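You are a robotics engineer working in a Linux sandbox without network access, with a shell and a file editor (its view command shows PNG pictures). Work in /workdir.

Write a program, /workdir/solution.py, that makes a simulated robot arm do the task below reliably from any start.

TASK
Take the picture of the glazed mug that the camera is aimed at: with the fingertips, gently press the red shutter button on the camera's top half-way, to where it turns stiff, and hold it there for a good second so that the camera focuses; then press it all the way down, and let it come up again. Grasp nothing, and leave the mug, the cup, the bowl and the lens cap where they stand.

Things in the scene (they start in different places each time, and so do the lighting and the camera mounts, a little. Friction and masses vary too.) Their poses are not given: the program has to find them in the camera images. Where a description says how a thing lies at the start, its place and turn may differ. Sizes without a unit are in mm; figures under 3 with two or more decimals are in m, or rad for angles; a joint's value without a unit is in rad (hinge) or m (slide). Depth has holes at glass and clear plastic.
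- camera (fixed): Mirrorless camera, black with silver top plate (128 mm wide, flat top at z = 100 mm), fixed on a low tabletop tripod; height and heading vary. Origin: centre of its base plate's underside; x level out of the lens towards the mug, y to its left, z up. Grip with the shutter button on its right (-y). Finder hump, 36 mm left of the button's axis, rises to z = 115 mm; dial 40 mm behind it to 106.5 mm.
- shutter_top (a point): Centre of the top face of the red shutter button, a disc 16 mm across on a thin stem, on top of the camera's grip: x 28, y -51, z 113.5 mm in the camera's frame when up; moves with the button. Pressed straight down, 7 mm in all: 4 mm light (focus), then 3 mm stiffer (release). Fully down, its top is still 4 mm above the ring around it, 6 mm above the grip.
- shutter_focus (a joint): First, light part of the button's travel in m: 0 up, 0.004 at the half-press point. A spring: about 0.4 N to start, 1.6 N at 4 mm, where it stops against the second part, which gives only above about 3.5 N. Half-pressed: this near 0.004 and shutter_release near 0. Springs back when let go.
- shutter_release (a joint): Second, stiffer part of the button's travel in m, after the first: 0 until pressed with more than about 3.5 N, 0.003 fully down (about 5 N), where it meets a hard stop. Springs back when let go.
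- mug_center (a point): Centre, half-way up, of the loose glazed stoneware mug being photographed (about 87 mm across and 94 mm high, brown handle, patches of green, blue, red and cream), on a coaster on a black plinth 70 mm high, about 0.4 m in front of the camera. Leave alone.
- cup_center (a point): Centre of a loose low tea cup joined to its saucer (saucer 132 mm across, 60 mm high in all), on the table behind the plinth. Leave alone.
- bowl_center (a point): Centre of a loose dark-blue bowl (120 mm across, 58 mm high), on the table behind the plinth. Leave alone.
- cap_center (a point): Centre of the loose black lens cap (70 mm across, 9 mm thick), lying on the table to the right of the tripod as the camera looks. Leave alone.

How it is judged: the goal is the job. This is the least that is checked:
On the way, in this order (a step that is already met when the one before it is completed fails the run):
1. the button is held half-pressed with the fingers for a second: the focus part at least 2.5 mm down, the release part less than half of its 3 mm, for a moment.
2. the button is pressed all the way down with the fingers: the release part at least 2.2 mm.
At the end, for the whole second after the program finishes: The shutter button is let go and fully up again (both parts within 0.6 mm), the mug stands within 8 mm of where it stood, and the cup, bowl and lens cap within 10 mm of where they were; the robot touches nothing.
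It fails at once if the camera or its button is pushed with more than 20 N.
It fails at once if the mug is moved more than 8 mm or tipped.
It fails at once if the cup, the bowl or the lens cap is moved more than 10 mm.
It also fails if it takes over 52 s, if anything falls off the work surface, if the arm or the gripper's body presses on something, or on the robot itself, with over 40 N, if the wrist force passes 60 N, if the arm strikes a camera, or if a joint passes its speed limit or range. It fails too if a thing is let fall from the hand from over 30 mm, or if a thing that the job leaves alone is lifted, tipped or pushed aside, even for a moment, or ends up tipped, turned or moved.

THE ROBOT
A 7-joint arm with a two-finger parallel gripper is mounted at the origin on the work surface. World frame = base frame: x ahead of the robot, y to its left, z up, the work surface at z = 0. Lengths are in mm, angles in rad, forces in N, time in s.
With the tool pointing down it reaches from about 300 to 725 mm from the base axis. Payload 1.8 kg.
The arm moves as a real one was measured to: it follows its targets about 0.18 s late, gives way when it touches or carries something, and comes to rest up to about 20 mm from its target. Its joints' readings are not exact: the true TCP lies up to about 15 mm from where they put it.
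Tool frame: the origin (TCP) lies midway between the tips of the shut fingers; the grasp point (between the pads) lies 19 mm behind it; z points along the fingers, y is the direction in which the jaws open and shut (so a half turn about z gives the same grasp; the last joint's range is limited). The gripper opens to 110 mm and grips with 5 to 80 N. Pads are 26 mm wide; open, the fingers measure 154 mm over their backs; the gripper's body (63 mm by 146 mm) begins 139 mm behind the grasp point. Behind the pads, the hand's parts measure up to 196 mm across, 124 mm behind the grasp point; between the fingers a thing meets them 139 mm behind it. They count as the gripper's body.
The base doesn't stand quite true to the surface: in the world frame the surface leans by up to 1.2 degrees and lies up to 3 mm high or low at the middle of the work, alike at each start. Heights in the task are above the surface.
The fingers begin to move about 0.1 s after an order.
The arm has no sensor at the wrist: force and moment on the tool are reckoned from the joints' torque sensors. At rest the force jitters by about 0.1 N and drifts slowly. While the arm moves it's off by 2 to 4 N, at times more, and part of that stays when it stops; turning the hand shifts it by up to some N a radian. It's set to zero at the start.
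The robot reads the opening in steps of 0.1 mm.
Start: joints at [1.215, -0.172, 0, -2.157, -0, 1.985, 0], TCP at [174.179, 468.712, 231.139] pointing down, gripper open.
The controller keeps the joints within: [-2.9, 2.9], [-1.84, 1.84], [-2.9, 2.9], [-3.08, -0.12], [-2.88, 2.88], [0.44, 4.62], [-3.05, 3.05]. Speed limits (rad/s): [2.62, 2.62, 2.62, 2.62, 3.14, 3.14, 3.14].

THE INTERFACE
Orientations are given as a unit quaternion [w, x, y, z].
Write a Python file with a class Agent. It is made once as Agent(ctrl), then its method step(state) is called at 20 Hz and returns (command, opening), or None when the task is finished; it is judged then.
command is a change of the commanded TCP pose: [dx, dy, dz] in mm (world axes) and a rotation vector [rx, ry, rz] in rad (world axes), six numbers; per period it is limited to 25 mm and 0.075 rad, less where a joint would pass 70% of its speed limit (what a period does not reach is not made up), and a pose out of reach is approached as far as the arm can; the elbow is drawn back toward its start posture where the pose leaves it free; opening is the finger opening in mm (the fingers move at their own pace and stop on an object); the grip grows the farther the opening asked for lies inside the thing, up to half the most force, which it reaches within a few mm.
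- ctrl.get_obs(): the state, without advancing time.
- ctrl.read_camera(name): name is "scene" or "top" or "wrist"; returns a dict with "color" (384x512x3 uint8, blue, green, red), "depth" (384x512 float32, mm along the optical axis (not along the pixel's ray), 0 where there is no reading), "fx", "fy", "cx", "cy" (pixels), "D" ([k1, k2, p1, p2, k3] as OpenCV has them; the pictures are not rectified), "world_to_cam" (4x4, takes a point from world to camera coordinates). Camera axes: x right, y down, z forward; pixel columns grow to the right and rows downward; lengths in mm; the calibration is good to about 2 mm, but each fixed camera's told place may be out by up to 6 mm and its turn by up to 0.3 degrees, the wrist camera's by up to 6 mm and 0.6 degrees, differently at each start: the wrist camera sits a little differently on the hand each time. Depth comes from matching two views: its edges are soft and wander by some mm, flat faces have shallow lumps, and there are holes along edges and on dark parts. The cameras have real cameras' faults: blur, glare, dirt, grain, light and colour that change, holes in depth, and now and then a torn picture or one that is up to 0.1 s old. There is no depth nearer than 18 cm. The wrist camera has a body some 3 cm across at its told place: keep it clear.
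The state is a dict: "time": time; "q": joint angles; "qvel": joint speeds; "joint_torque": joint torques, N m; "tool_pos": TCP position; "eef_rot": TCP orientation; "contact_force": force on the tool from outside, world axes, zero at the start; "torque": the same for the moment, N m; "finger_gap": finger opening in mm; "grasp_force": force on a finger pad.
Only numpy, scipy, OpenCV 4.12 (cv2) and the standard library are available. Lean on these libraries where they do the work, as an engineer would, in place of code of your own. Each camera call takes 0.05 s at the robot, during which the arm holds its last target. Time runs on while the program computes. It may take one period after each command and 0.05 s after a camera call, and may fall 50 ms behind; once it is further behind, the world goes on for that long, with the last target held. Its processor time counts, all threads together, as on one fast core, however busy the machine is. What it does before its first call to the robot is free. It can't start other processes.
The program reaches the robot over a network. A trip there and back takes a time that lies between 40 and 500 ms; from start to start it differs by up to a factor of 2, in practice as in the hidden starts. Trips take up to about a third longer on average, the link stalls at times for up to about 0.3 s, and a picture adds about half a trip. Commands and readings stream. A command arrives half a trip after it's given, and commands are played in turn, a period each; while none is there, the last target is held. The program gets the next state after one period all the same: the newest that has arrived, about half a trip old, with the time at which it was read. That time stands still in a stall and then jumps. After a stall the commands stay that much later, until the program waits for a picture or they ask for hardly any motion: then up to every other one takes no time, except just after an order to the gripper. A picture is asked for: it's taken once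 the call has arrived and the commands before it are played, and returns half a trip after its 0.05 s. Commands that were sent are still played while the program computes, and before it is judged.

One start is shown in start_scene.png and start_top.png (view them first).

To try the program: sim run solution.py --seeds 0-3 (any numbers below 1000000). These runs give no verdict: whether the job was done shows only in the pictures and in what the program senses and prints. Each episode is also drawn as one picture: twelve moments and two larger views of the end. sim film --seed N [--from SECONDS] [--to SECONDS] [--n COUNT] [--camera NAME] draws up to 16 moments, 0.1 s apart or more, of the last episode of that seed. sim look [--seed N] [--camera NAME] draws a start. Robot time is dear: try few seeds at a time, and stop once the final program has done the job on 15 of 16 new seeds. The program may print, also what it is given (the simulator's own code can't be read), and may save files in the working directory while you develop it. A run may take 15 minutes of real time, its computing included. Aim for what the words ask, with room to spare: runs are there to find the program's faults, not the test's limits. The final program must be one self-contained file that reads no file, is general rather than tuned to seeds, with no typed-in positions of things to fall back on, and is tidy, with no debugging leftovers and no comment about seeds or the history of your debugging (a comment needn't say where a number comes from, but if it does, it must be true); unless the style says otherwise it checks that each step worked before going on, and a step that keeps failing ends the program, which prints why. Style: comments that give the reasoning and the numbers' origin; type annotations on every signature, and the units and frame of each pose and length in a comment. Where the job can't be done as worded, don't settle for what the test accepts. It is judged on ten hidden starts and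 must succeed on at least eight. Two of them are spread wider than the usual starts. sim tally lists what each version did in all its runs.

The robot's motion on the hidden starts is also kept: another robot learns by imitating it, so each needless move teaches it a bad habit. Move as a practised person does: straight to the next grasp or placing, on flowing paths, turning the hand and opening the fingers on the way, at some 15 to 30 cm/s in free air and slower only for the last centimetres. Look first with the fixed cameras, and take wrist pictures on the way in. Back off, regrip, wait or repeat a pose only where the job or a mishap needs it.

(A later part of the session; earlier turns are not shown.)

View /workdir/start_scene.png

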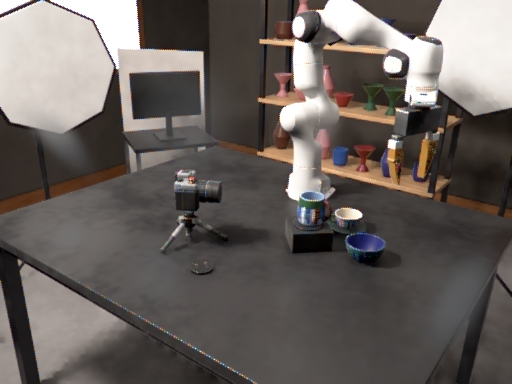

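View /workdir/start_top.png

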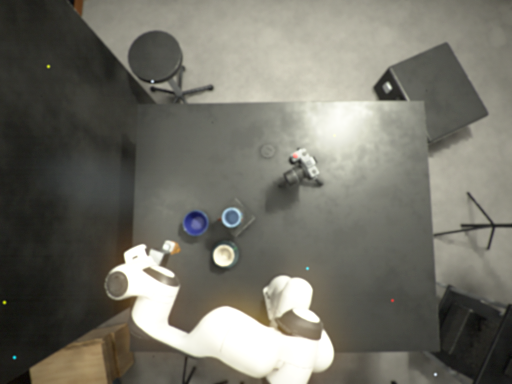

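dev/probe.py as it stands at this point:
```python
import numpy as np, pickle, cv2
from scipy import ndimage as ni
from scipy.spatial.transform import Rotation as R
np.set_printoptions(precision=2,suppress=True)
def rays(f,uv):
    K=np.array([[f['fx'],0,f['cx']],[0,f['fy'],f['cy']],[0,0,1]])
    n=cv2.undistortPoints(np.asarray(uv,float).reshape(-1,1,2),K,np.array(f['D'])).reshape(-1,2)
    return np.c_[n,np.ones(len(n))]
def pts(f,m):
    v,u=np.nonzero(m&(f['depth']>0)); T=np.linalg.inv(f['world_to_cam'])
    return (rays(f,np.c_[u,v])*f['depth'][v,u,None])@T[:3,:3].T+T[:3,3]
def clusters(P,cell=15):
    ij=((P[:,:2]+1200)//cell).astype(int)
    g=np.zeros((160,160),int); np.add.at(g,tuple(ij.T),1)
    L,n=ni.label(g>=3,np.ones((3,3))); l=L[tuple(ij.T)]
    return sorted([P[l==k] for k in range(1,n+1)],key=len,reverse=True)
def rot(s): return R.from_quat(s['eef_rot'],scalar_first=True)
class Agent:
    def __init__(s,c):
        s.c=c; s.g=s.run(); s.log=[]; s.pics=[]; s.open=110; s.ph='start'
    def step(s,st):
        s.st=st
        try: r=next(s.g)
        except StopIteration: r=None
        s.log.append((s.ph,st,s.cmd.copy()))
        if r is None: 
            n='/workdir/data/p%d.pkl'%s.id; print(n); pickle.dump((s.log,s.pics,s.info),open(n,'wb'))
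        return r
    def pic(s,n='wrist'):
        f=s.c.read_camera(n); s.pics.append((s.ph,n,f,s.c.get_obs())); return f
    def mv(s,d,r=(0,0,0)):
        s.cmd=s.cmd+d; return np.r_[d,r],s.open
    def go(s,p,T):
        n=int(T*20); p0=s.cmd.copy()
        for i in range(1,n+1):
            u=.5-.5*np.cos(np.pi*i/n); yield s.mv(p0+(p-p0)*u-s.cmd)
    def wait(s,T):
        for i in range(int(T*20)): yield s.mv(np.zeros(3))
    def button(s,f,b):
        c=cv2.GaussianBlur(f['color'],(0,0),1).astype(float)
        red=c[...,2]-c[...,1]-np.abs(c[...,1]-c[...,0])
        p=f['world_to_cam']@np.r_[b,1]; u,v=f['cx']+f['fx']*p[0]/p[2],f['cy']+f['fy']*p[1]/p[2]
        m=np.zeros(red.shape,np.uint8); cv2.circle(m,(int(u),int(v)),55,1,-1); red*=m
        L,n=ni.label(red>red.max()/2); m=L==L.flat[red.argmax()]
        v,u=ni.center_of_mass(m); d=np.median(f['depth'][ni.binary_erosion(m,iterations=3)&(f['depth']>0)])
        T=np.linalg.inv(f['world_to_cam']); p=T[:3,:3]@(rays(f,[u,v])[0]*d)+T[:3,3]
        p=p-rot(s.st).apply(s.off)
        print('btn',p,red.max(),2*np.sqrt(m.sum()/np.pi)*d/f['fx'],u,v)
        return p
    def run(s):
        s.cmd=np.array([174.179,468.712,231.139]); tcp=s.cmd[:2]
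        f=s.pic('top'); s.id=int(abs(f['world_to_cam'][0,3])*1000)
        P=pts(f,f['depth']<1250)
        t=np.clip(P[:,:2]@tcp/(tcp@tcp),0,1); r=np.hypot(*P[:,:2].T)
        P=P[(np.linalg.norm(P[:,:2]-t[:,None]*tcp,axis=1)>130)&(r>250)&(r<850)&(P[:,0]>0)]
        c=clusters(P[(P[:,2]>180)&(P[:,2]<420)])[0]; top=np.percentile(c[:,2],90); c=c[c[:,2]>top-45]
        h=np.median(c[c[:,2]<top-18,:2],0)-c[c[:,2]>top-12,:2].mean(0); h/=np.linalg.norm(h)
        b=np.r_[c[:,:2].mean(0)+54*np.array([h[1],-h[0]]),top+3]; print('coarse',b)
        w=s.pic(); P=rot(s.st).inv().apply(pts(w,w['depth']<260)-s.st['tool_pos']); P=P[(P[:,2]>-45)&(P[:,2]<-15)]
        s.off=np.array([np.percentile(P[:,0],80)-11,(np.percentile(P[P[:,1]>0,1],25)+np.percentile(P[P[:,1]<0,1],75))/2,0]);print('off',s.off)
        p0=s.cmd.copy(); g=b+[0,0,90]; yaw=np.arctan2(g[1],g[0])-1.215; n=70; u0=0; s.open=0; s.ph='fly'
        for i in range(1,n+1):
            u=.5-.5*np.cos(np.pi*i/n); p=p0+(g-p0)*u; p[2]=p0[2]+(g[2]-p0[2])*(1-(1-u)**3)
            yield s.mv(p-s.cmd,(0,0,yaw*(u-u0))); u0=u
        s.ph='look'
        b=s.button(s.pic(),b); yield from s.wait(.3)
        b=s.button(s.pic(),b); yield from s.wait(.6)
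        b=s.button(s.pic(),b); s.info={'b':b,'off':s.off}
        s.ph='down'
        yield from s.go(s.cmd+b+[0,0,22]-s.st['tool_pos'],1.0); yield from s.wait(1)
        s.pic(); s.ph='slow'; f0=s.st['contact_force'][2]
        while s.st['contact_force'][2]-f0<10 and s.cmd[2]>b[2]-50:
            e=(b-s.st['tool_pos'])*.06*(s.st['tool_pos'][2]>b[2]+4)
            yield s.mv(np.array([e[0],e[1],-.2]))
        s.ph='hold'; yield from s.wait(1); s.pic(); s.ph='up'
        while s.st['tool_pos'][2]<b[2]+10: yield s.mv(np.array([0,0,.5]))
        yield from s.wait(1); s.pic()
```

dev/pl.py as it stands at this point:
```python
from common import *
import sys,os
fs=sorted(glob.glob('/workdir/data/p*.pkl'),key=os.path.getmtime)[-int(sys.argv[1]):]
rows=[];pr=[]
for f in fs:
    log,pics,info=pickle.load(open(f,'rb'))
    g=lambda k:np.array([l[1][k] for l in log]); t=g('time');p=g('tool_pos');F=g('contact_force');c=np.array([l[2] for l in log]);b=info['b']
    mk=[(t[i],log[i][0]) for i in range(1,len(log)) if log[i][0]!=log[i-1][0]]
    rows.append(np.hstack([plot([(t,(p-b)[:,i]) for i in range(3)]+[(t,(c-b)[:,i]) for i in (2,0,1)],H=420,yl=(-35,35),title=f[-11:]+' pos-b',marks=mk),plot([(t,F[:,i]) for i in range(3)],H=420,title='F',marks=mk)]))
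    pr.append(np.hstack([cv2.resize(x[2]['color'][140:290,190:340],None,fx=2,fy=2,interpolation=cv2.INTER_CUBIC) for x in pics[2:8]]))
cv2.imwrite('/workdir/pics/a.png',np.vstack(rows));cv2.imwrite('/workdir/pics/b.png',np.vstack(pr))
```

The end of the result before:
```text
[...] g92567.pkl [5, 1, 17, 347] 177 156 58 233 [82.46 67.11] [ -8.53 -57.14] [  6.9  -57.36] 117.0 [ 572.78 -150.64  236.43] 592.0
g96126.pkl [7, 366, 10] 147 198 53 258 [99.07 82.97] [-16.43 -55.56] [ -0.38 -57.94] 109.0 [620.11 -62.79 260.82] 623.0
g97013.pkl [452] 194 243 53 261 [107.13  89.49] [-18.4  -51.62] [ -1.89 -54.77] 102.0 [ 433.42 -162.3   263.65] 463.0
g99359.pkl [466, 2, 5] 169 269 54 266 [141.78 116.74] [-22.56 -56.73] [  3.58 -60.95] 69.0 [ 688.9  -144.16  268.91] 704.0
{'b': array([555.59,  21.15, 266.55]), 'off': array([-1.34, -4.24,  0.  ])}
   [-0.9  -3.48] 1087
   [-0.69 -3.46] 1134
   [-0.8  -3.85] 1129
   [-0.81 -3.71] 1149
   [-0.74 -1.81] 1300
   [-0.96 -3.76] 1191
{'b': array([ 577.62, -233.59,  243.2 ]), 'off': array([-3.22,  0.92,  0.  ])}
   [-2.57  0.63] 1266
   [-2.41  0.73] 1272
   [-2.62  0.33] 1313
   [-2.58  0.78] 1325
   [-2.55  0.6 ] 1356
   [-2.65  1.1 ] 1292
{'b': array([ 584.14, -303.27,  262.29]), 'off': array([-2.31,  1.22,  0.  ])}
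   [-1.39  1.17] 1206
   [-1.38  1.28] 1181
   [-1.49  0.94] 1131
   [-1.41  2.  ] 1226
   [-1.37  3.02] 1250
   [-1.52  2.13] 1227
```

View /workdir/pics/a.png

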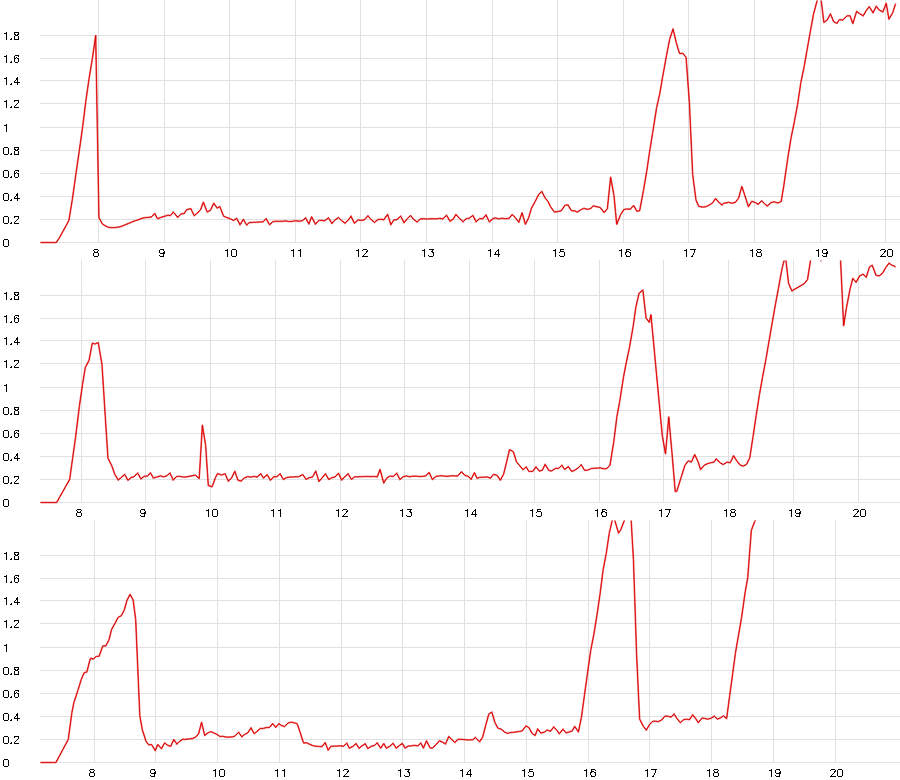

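```bash
cd /workdir; cat > solution.py <<'E'
"""Take a photograph: half-press the shutter, hold it, press it through, let go.

The overhead camera finds the tripod camera by its shape, and the wrist camera finds
the red button on the way in. The shut fingertips then creep down on to it. The force
reading of a moving arm wanders by about 1 N, too much for the 1.6 to 3.5 N window of
the half-press. But the arm is soft (about 0.6 N/mm in trial presses) and its position
reading is smooth, so the stiff point is felt as the place where the fingertips stop
following their target. The force only has to agree.

Lengths are in mm, angles in rad, forces in N and times in s. Positions are in the
world frame unless a comment names another.
"""

from collections.abc import Generator
from typing import Any

import cv2
import numpy as np
from scipy import ndimage
from scipy.interpolate import BPoly
from scipy.spatial.transform import Rotation

Frame = dict[str, Any]  # one camera reading
State = dict[str, Any]  # one robot reading
Command = tuple[np.ndarray, float]  # pose change (mm, rad; world axes), opening (mm)
Motion = Generator[Command, None, None]

UP = np.array([0.0, 0.0, 1.0])

# From the descriptions of the task and the robot.
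PERIOD = 0.05  # s
ARM_LAG = 0.18  # s
PAD_WIDTH = 26.0  # mm, along tool x
BUTTON_DIAMETER = 16.0  # mm
BUTTON_ABOVE_GRIP = 13.0  # mm, when up
RELEASE_STROKE = 3.0  # mm

# The button's place from the centroid of the camera's overhead outline, mm: along the
# line from top plate to lens, to that line's left, and above the outline's 90th
# percentile of height. Read off overhead pictures; good to about 10 mm.
BUTTON_FROM_OUTLINE = (-17.5, -54.5, 3.0)

# The way in. Shut fingers hide what is close below them, so the wrist camera looks
# while the hand is still short of the button.
LOOK_SHORT = 65.0  # mm short of the button at the first wrist picture
LOOK_HEIGHT = 75.0  # mm above it then
CHECK_HEIGHT = 48.0  # mm above it at the second picture
CREEP_HEIGHT = 8.0  # mm above it; covers the wrist camera's 6 mm of mounting error
LIFT = 60.0  # mm; pressing leaves the target about 15 mm below the fingertips
CRUISE_SPEED = 280.0  # mm/s
LOOK_SPEED = 130.0  # mm/s
ACCELERATION = 600.0  # mm/s^2
STEER_RATE = 2.8  # 1/s; above SINK_RATE, so the hand is lined up before it is down
SINK_RATE = 1.7  # 1/s
AIM_TOLERANCE = (9.0, 4.5)  # mm along tool x (the tips' long edge) and tool y

# The press. In trial presses the target moved under 0.5 mm for each FEEL_TRAVEL of the
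# fingertips on either spring, and about 1.8 mm against either stop.
FEEL_TRAVEL = 0.2  # mm
STIFF_TRAVEL = 0.8  # mm
OVERRUN = 0.9  # mm still under way when told to stop: a third of the stiff stretch
HALF_FORCES = (1.0, 3.3)  # N: least to believe a stop, and enough to stop regardless
FULL_FORCES = (6.0, 9.0)  # N: the same; the button bottoms at 5 and must stay under 20
FULL_SPEED = 8.0  # mm/s
BUMP_FORCE = 8.0  # N; twice the error of the reading in free motion
FOCUS_TIME = 1.5  # s: a good second

ATTEMPTS = 3  # at about 11 s each they fit into the 52 s allowed
PICTURES = 4  # per look; a torn or stale picture is only occasional


class StepFailed(Exception):
    """A step did not work; the message says how."""


def unproject(frame: Frame, pixels: np.ndarray, depths: np.ndarray) -> np.ndarray:
    """World points (n x 3, mm) of pixels (n x 2: column, row) at depths (n, mm)."""
    matrix = np.array([[frame["fx"], 0, frame["cx"]], [0, frame["fy"], frame["cy"]], [0, 0, 1]])
    rays = cv2.undistortPoints(pixels.astype(float).reshape(-1, 1, 2), matrix, np.asarray(frame["D"]))
    points = np.c_[rays[:, 0], np.ones(len(rays))] * depths[:, None]  # camera frame, mm
    to_world = np.linalg.inv(frame["world_to_cam"])
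    return points @ to_world[:3, :3].T + to_world[:3, 3]


def point_map(frame: Frame) -> np.ndarray:
    """The world point (mm) of every pixel, rows x columns x 3; meaningless at depth 0."""
    depth = frame["depth"]
    rows, columns = np.indices(depth.shape)
    return unproject(frame, np.c_[columns.ravel(), rows.ravel()], depth.ravel()).reshape(*depth.shape, 3)


def tool_rotation(state: State) -> Rotation:
    """The measured rotation from the tool frame to the world frame."""
    return Rotation.from_quat(np.roll(state["eef_rot"], -1))


def find_button_from_above(frame: Frame, tcp: np.ndarray) -> np.ndarray | None:
    """Rough place of the button's top (world, mm), with the hand at tcp (world, mm).

    Glare can wash out the button's few pixels, so only depth is used: the camera is
    the one tall thing of its size on the table, and its lens shows its heading.
    """
    points = point_map(frame)
    xy, z = points[..., :2], points[..., 2]
    # Depth is smeared across edges; a step of 25 mm within 3 pixels marks them.
    sound = cv2.morphologyEx(frame["depth"], cv2.MORPH_GRADIENT, np.ones((3, 3))) < 25
    seen = frame["depth"] > 0
    # The arm stands over the line from its base to the hand, which is 196 mm across.
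    along_arm = np.clip(xy @ tcp[:2] / (tcp[:2] @ tcp[:2]), 0, 1)
    off_arm = np.linalg.norm(xy - along_arm[..., None] * tcp[:2], axis=2) > 130
    radius = np.linalg.norm(xy, axis=2)
    # Above the tripod's legs, and within a generous margin of the arm's reach.
    labels, count = ndimage.label(seen & off_arm & (radius > 220) & (radius < 880) & (z > 120) & (z < 420))
    blobs = [points[(labels == label) & sound] for label in range(1, count + 1)]
    for blob in sorted(blobs, key=len, reverse=True):
        if len(blob) < 150:  # the camera covers about 400 pixels, the mug's rim under 50
            break
        top = np.percentile(blob[:, 2], 90)
        blob = blob[blob[:, 2] > top - 60]
        centre = blob[:, :2].mean(axis=0)
        # The lens's upper side lies 25 mm or so below the top plate.
        plate, lens = blob[blob[:, 2] > top - 15, :2], blob[blob[:, 2] < top - 20, :2]
        if len(lens) < 40 or np.linalg.norm(blob[:, :2] - centre, axis=1).max() > 130:
            continue
        ahead = np.median(lens, axis=0) - np.median(plate, axis=0)
        ahead = np.append(ahead / np.linalg.norm(ahead), 0)
        return np.append(centre, top) + np.c_[ahead, np.cross(UP, ahead), UP] @ BUTTON_FROM_OUTLINE
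    return None


def find_fingertips(frame: Frame, state: State) -> np.ndarray | None:
    """Where the wrist camera sees the TCP (tool frame, mm); fingers open, arm at rest.

    This is the camera's mounting error, which shifts the button by as much. The part
    along tool z stays zero: the tips fade out in depth, and touch finds the height.
    """
    points = point_map(frame)[frame["depth"] > 0]
    points = tool_rotation(state).inv().apply(points - state["tool_pos"])  # tool frame, mm
    pads = points[np.all(np.abs(points - (0, 0, -30)) < (30, 90, 15), axis=1)]
    one, other = pads[pads[:, 1] > 0, 1], pads[pads[:, 1] < 0, 1]
    if min(len(one), len(other)) < 100:
        return None
    # Points pile up on the pads' inner faces and on the side facing the camera;
    # these percentiles fall inside the piles.
    y = (np.percentile(one, 25) + np.percentile(other, 75)) / 2
    x = np.percentile(pads[:, 0], 80) - PAD_WIDTH / 2
    # The mount's 6 mm and 0.6 degrees and the calibration's 2 mm stay under 12 mm.
    return np.array([x, y, 0.0]) if max(abs(x), abs(y)) < 12 else None


def find_button_close_up(frame: Frame, guess: np.ndarray) -> np.ndarray | None:
    """Centre (world, mm) of the red disc of the button's size near guess (world, mm)."""
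    blue, green, red = cv2.split(cv2.GaussianBlur(frame["color"].astype(np.float32), (0, 0), 1))
    # The last term rules out the orange fingers; the median takes out a colour cast.
    redness = red - green - np.abs(green - blue)
    redness -= np.median(redness)
    for _ in range(8):  # reddest patches first; the mug and hot pixels are red too
        peak = np.unravel_index(redness.argmax(), redness.shape)
        if redness[peak] < 10:  # no more than grain
            break
        labels, _ = ndimage.label(redness > redness[peak] / 2)
        patch = ndimage.binary_fill_holes(labels == labels[peak]).astype(np.uint8)
        redness[cv2.dilate(patch, np.ones((5, 5))) > 0] = 0
        # Depth is soft at the disc's rim, so only its middle counts.
        depths = frame["depth"][(cv2.erode(patch, np.ones((7, 7))) > 0) & (frame["depth"] > 0)]
        if len(depths) < 5:
            continue
        depth = np.median(depths)
        pixels = cv2.findNonZero(patch)[:, 0]
        centre = unproject(frame, pixels.mean(axis=0), np.array([depth]))[0]
        # A disc's diameter is four standard deviations, along either principal axis.
        diameters = 4 * np.sqrt(np.linalg.eigvalsh(np.cov(pixels.T))) * depth / frame["fx"]  # mm
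        if np.all(np.abs(diameters - BUTTON_DIAMETER) < 4) and np.linalg.norm(centre - guess) < 120:
            return centre
    return None


def pressing_rotation(button: np.ndarray) -> Rotation:
    """Tool-to-world rotation for pressing at button (world, mm).

    The hand turns with the base, which keeps the wrist camera on the outside, facing
    the way in. Beyond 650 mm the fingers lean outward a little, so that the elbow
    stays bent and the arm stays soft.
    """
    lean = np.clip((np.linalg.norm(button[:2]) - 650) / 500, 0, 0.25)  # rad
    return Rotation.from_euler("ZYX", [np.arctan2(button[1], button[0]), -lean, np.pi])


class Agent:
    """Plays the job as a generator that yields one command per period."""

    def __init__(self, ctrl: Any) -> None:
        self.ctrl = ctrl
        self.state: State = ctrl.get_obs()
        self.target = np.array(self.state["tool_pos"], float)  # commanded TCP; world, mm
        self.rotation = tool_rotation(self.state)  # commanded; tool to world
        self.sent = [np.r_[self.state["time"], self.target]]  # rows of time (s), target
        self.forces: list[float] = []  # upward force readings, N
        self.backlog = 0  # periods of commands that a stalled link is holding up
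        self.delay = ARM_LAG  # s from giving a command to reading its effect
        self.mount_error = np.zeros(3)  # of the wrist camera; tool frame, mm
        self.button = np.full(3, np.nan)  # centre of its top when up; world, mm
        self.job = self.run()

    def step(self, state: State) -> Command | None:
        """Return this period's command, or None when the job is over."""
        stalled = state["time"] <= self.state["time"]
        self.backlog = self.backlog + 1 if stalled else max(self.backlog - 1, 0)
        self.state = state
        self.forces.append(float(state["contact_force"][2]))
        return next(self.job, None)

    # The job

    def run(self) -> Motion:
        """Do the whole job; after a mishap, lift the hand and aim afresh."""
        try:
            self.survey()
        except StepFailed as failure:
            print(f"Stopped: {failure}.")
            return
        for attempt in range(1, ATTEMPTS + 1):
            try:
                yield from self.fly_in()
                yield from self.home_in()
                yield from self.take_photograph()
            except StepFailed as failure:
                print(f"Attempt {attempt} failed: {failure}.")
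                yield from self.lift()
                continue
            yield from self.lift()
            if self.height() > CREEP_HEIGHT:
                print("Done: the picture is taken and the button is let go.")
            else:
                print("Stopped: the picture is taken, but the hand did not come clear.")
            return
        print(f"Stopped after {ATTEMPTS} failed attempts.")

    def survey(self) -> None:
        """Before moving: find the camera, calibrate the wrist camera, time the link."""
        button = mount_error = None
        for _ in range(PICTURES):
            if button is None:
                button = find_button_from_above(self.picture("top"), self.state["tool_pos"])
            if mount_error is None:
                mount_error = find_fingertips(self.picture("wrist"), self.state)
        if button is None:
            raise StepFailed("no camera on a tripod is seen from above")
        if mount_error is None:
            raise StepFailed("the wrist camera does not see the fingers")
        self.button, self.mount_error = button, mount_error

    def fly_in(self) -> Motion:
        """Sweep to the look point, rising early and turning the hand on the way."""
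        start, start_rotation = self.target.copy(), self.rotation
        turn = (pressing_rotation(self.button) * start_rotation.inv()).as_rotvec()  # world, rad
        # Arrive along the line of flight; from close by, come from the base's side,
        # where the fingers do not hide the button.
        course = (self.button - start)[:2]
        if np.linalg.norm(course) < 2 * LOOK_SHORT:
            course = self.button[:2]
        end = self.button + np.append(-LOOK_SHORT * course / np.linalg.norm(course), LOOK_HEIGHT)
        controls = np.linspace(start, end, 4)
        controls[1:, 2] = end[2]
        path = BPoly(controls[:, None], [0, 1])  # a cubic Bezier curve; world, mm
        knots = np.linspace(0, 1, 100)
        arc = np.r_[0, np.cumsum(np.linalg.norm(np.diff(path(knots), axis=0), axis=1))]  # mm
        covered = speed = 0.0
        while covered < arc[-1]:
            braking = np.sqrt(LOOK_SPEED**2 + ACCELERATION * (arc[-1] - covered))  # at half rate
            speed = min(speed + ACCELERATION * PERIOD, CRUISE_SPEED, braking)
            covered += speed * PERIOD
            share = np.interp(covered, arc, knots)
            rotation = Rotation.from_rotvec(turn * share**2 * (3 - 2 * share)) * start_rotation
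            yield self.move(path(share) - self.target, rotation)

    def home_in(self) -> Motion:
        """Curve down to just above the button, sighting it twice on the way."""
        self.button = self.sight_button()
        yield from self.descend(CHECK_HEIGHT)
        # A stale or torn picture misplaces the button, so two in a row must agree.
        for _ in range(PICTURES):
            earlier, self.button = self.button, self.sight_button()
            if np.linalg.norm(self.button - earlier) < 3:
                break
        else:
            raise StepFailed("the wrist pictures disagree on where the button is")
        yield from self.descend(CREEP_HEIGHT)

    def take_photograph(self) -> Motion:
        """Press to the stiff point, hold there, then press to the hard stop."""
        # The last second was slow, free and downward: the force's error is as it will be.
        zero = float(np.mean(self.forces[-20:]))
        yield from self.press(self.creep_speed(), zero, HALF_FORCES)
        miss = self.rotation.inv().apply(self.state["tool_pos"] - self.button)[:2]  # tool frame, mm
        if np.any(np.abs(miss) > AIM_TOLERANCE):
            raise StepFailed(f"the fingertips came down {np.linalg.norm(miss):.0f} mm off centre")
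        yield from self.hold(FOCUS_TIME)
        half_height, half_force = self.height(), self.force() - zero
        yield from self.press(FULL_SPEED, zero, FULL_FORCES)
        full_force = self.force() - zero
        # Exactly the release stroke must have been left: that proves the hold was at the
        # stiff point and the press at the bottom. Against a stop, trial presses showed
        # the reading to give a further 0.18 mm per N.
        stroke = half_height - self.height() - 0.18 * (full_force - half_force)
        print(f"Held with {half_force:.1f} N, then pressed {stroke:.1f} mm further with {full_force:.1f} N.")
        if abs(stroke - RELEASE_STROKE) > 0.8:
            raise StepFailed(f"that is not the release stroke of {RELEASE_STROKE:.0f} mm")

    # Motions

    def descend(self, height: float) -> Motion:
        """Steer over the button while sinking to height (mm above it), slowing to a creep."""
        zero = self.force()
        velocity = (self.sent[-1] - self.sent[-2])[1:] / PERIOD  # world, mm/s
        deadline = self.state["time"] + 4  # over twice what it takes
        while (above := self.bound_for()[2] - self.button[2]) > height:
            if self.force() - zero > BUMP_FORCE or self.state["time"] > deadline:
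                raise StepFailed("the hand was held up on the way down")
            sink = self.creep_speed() + SINK_RATE * (above - CREEP_HEIGHT)
            change = self.steering() - sink * UP - velocity
            velocity = velocity + change / max(1, np.linalg.norm(change) / (ACCELERATION * PERIOD))
            yield self.move(velocity * PERIOD)
            yield from self.wait_for_link()

    def press(self, speed: float, zero: float, forces: tuple[float, float]) -> Motion:
        """Sink at speed (mm/s) until the button turns stiff; forces (N) count from zero."""
        least, most = forces
        deadline = self.state["time"] + (CREEP_HEIGHT + 2 * BUTTON_ABOVE_GRIP) / speed
        while (force := self.force() - zero) < most and not (force > least and self.feels_stiff()):
            if self.height() < -BUTTON_ABOVE_GRIP - RELEASE_STROKE or self.state["time"] > deadline:
                raise StepFailed("the fingertips did not meet the button")
            # Steering ends before the touch, so that the fingers do not drag on the button.
            sideways = self.steering() / 2 if self.height() > CREEP_HEIGHT / 2 else np.zeros(3)
            yield self.move((sideways - speed * UP) * PERIOD)
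            yield from self.wait_for_link()

    def lift(self) -> Motion:
        """Draw the fingers smoothly back along their own line."""
        way = self.rotation.apply([0, 0, -LIFT])  # world, mm
        for share in np.diff((1 - np.cos(np.linspace(0, np.pi, 13))) / 2):
            yield self.move(way * share)
        for _ in range(round(1 / PERIOD)):  # a stalled link shows the lift late
            if self.height() > CREEP_HEIGHT:
                break
            yield self.move(np.zeros(3))

    def hold(self, duration: float) -> Motion:
        """Keep the target for duration (s) by the robot's clock."""
        end = self.state["time"] + duration
        while self.state["time"] < end:
            yield self.move(np.zeros(3))

    def wait_for_link(self) -> Motion:
        """Do not move blind while the link stalls; idle commands also clear its backlog."""
        while self.backlog:
            yield self.move(np.zeros(3))

    def move(self, shift: np.ndarray, rotation: Rotation | None = None) -> Command:
        """Shift the target (world, mm) and turn it to rotation (tool to world), fingers shut."""
        turn = np.zeros(3)
        if rotation is not None:
            turn = (rotation * self.rotation.inv()).as_rotvec()
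            self.rotation = rotation
        self.target = self.target + shift
        self.sent.append(np.r_[self.state["time"], self.target])
        return np.r_[shift, turn], 0.0

    # Senses

    def picture(self, name: str) -> Frame:
        """Read a camera, and time the link by it."""
        asked = self.ctrl.get_obs()["time"]
        frame = self.ctrl.read_camera(name)
        self.state = self.ctrl.get_obs()
        # A picture takes a period and one and a half trips; the median ignores stalls.
        self.trips.append((self.state["time"] - asked - PERIOD) / 1.5)
        self.delay = ARM_LAG + float(np.clip(np.median(self.trips), 0.04, 0.5))
        return frame

    def sight_button(self) -> np.ndarray:
        """The TCP reading (world, mm) at which the fingertips will touch the button."""
        for _ in range(PICTURES):
            button = find_button_close_up(self.picture("wrist"), self.button)
            if button is not None:
                return button - self.rotation.apply(self.mount_error)
        raise StepFailed("the wrist camera does not see the button")

    def height(self) -> float:
        """Height of the TCP above the button's top when up, mm."""
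        return float(self.state["tool_pos"][2] - self.button[2])

    def force(self) -> float:
        """Upward force on the tool over the last 0.2 s, N."""
        return float(np.mean(self.forces[-4:]))

    def creep_speed(self) -> float:
        """The speed (mm/s) from which the hand still stops within the stiff stretch."""
        return OVERRUN / self.delay

    def bound_for(self) -> np.ndarray:
        """Where the TCP will be (world, mm) once the commands under way have acted."""
        sent = np.array(self.sent)
        acted = [np.interp(self.state["time"] - self.delay, sent[:, 0], axis) for axis in sent[:, 1:].T]
        return self.state["tool_pos"] + self.target - acted

    def steering(self) -> np.ndarray:
        """Level velocity (world, mm/s) that points the fingers at the start of the creep."""
        gap = self.button + CREEP_HEIGHT * UP - self.bound_for()
        fingers = self.rotation.apply(UP)
        return STEER_RATE * np.append(gap[:2] + fingers[:2] * min(gap[2], 0), 0)

    def feels_stiff(self) -> bool:
        """Whether the fingertips' last FEEL_TRAVEL downward took STIFF_TRAVEL of the target's."""
        sent, track = np.array(self.sent), np.array(self.track[::-1])
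        now, z = track[0]
        then = np.interp(z + FEEL_TRAVEL, np.maximum.accumulate(track[:, 1]), track[:, 0])
        before, after = np.interp(np.array([then, now]) - self.delay, sent[:, 0], sent[:, 3])
        return bool(before - after > STIFF_TRAVEL)
E
python3 - <<'E'
s=open('/workdir/solution.py').read()
s=s.replace('''        self.forces: list[float] = []  # upward force readings, N
''','''        self.track: list[tuple[float, float]] = []  # readings of time (s), TCP z (world, mm)
        self.forces: list[float] = []  # upward force readings, N
        self.trips: list[float] = []  # measured round trips of the link, s
''')
s=s.replace('''        self.forces.append(''','''        self.track.append((state["time"], state["tool_pos"][2]))
        self.forces.append(''')
open('/workdir/solution.py','w').write(s)
E
cat > dev/tail.py <<'E'

import pickle as _pk
_Base=Agent
class Agent(_Base):
    def __init__(s,c):
        s.log=[];s.pics=[];s.sights=[];super().__init__(c)
    def picture(s,n):
        f=super().picture(n); s.pics.append(('',n,f,s.state)); return f
    def sight_button(s):
        if not s.sights: s.sights.append(s.button)
        b=super().sight_button(); s.sights.append(b); return b
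    def step(s,st):
        r=super().step(st); g=s.job; ph='end'
        while g is not None and r is not None:
            if g.__name__!='wait_for_link': ph=g.__name__
            g=g.gi_yieldfrom
        s.log.append((ph,s.state,s.target.copy()))
        if r is None:
            np.set_printoptions(precision=2,suppress=True,linewidth=200)
            n='/workdir/data/p%d.pkl'%int(abs(s.pics[0][2]['world_to_cam'][0,3])*1000)
            print(n,'b',s.button,'off',s.mount_error[:2],'trips',np.array(s.trips),'sights',*[x-s.button for x in s.sights[:-1]])
            _pk.dump((s.log,s.pics,{'b':s.button,'off':s.mount_error,'delay':s.delay,'sights':s.sights}),open(n,'wb'))
        return r
E
mkdir -p data/probe; mv data/p*.pkl data/probe/
sed -i 's/for x in pics\[2:8\]\]))/for x in (pics[2:]+[pics[-1]]*3)[:3]]))/; s/\[140:290,190:340\],None,fx=2,fy=2/[90:260,210:410],None,fx=2,fy=2/' dev/pl.py
cat solution.py dev/tail.py > dev/logged.py; sim run dev/logged.py --seeds 3,9,11 || true; python3 dev/pl.py 3
```

View /workdir/pics/a.png

View /workdir/pics/b.png

```text
seed 3: ran (15.2 s, 0.05 s of it while the program computed)
  peaks (forces smoothed over 0.04 s; joint_speed as a share of its limit): {'wrist_N': 8.09, 'joint_speed': 0.23}
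  printed:
    Held with 2.5 N, then pressed 3.0 mm further with 6.2 N.
    Done: the picture is taken and the button is let go.
    /workdir/data/p97013.pkl b [ 439.12 -172.88  256.17] off [-0.43 -0.26] trips [0.03 0.08 0.06 0.05] sights [-3.33 12.01  6.34] [ 1.17 -0.62  0.89]
seed 9: ran (16.92 s)
  peaks (forces smoothed over 0.04 s; joint_speed as a share of its limit): {'wrist_N': 8.09, 'joint_speed': 0.22}
  printed:
    Held with 2.5 N, then pressed 3.1 mm further with 6.2 N.
    Done: the picture is taken and the button is let go.
    /workdir/data/p99359.pkl b [ 688.97 -164.33  274.01] off [-0.43  2.46] trips [0.04 0.07 0.09 0.08] sights [-9.63 25.62 -8.28] [ 0.77 -0.25  0.88]
seed 11: ran (16.16 s, 0.05 s of it while the program computed)
  peaks (forces smoothed over 0.04 s; joint_speed as a share of its limit): {'wrist_N': 8.53, 'joint_speed': 0.22}
  printed:
    Held with 2.9 N, then pressed 3.2 mm further with 6.2 N.
    Done: the picture is taken and the button is let go.
    /workdir/data/p106363.pkl b [ 524.06 -287.82  240.07] off [-5.33  1.9 ] trips [0.04 0.07 0.09 0.19] sights [ -4.24  18.4  -15.08] [ 1.2  -0.84  0.74]
seed 3 drawn, picture: /workdir/pics/film_18_3.png
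seed 9 drawn, picture: /workdir/pics/film_18_9.png
seed 11 drawn, picture: /workdir/pics/film_18_11.png
3 run
```

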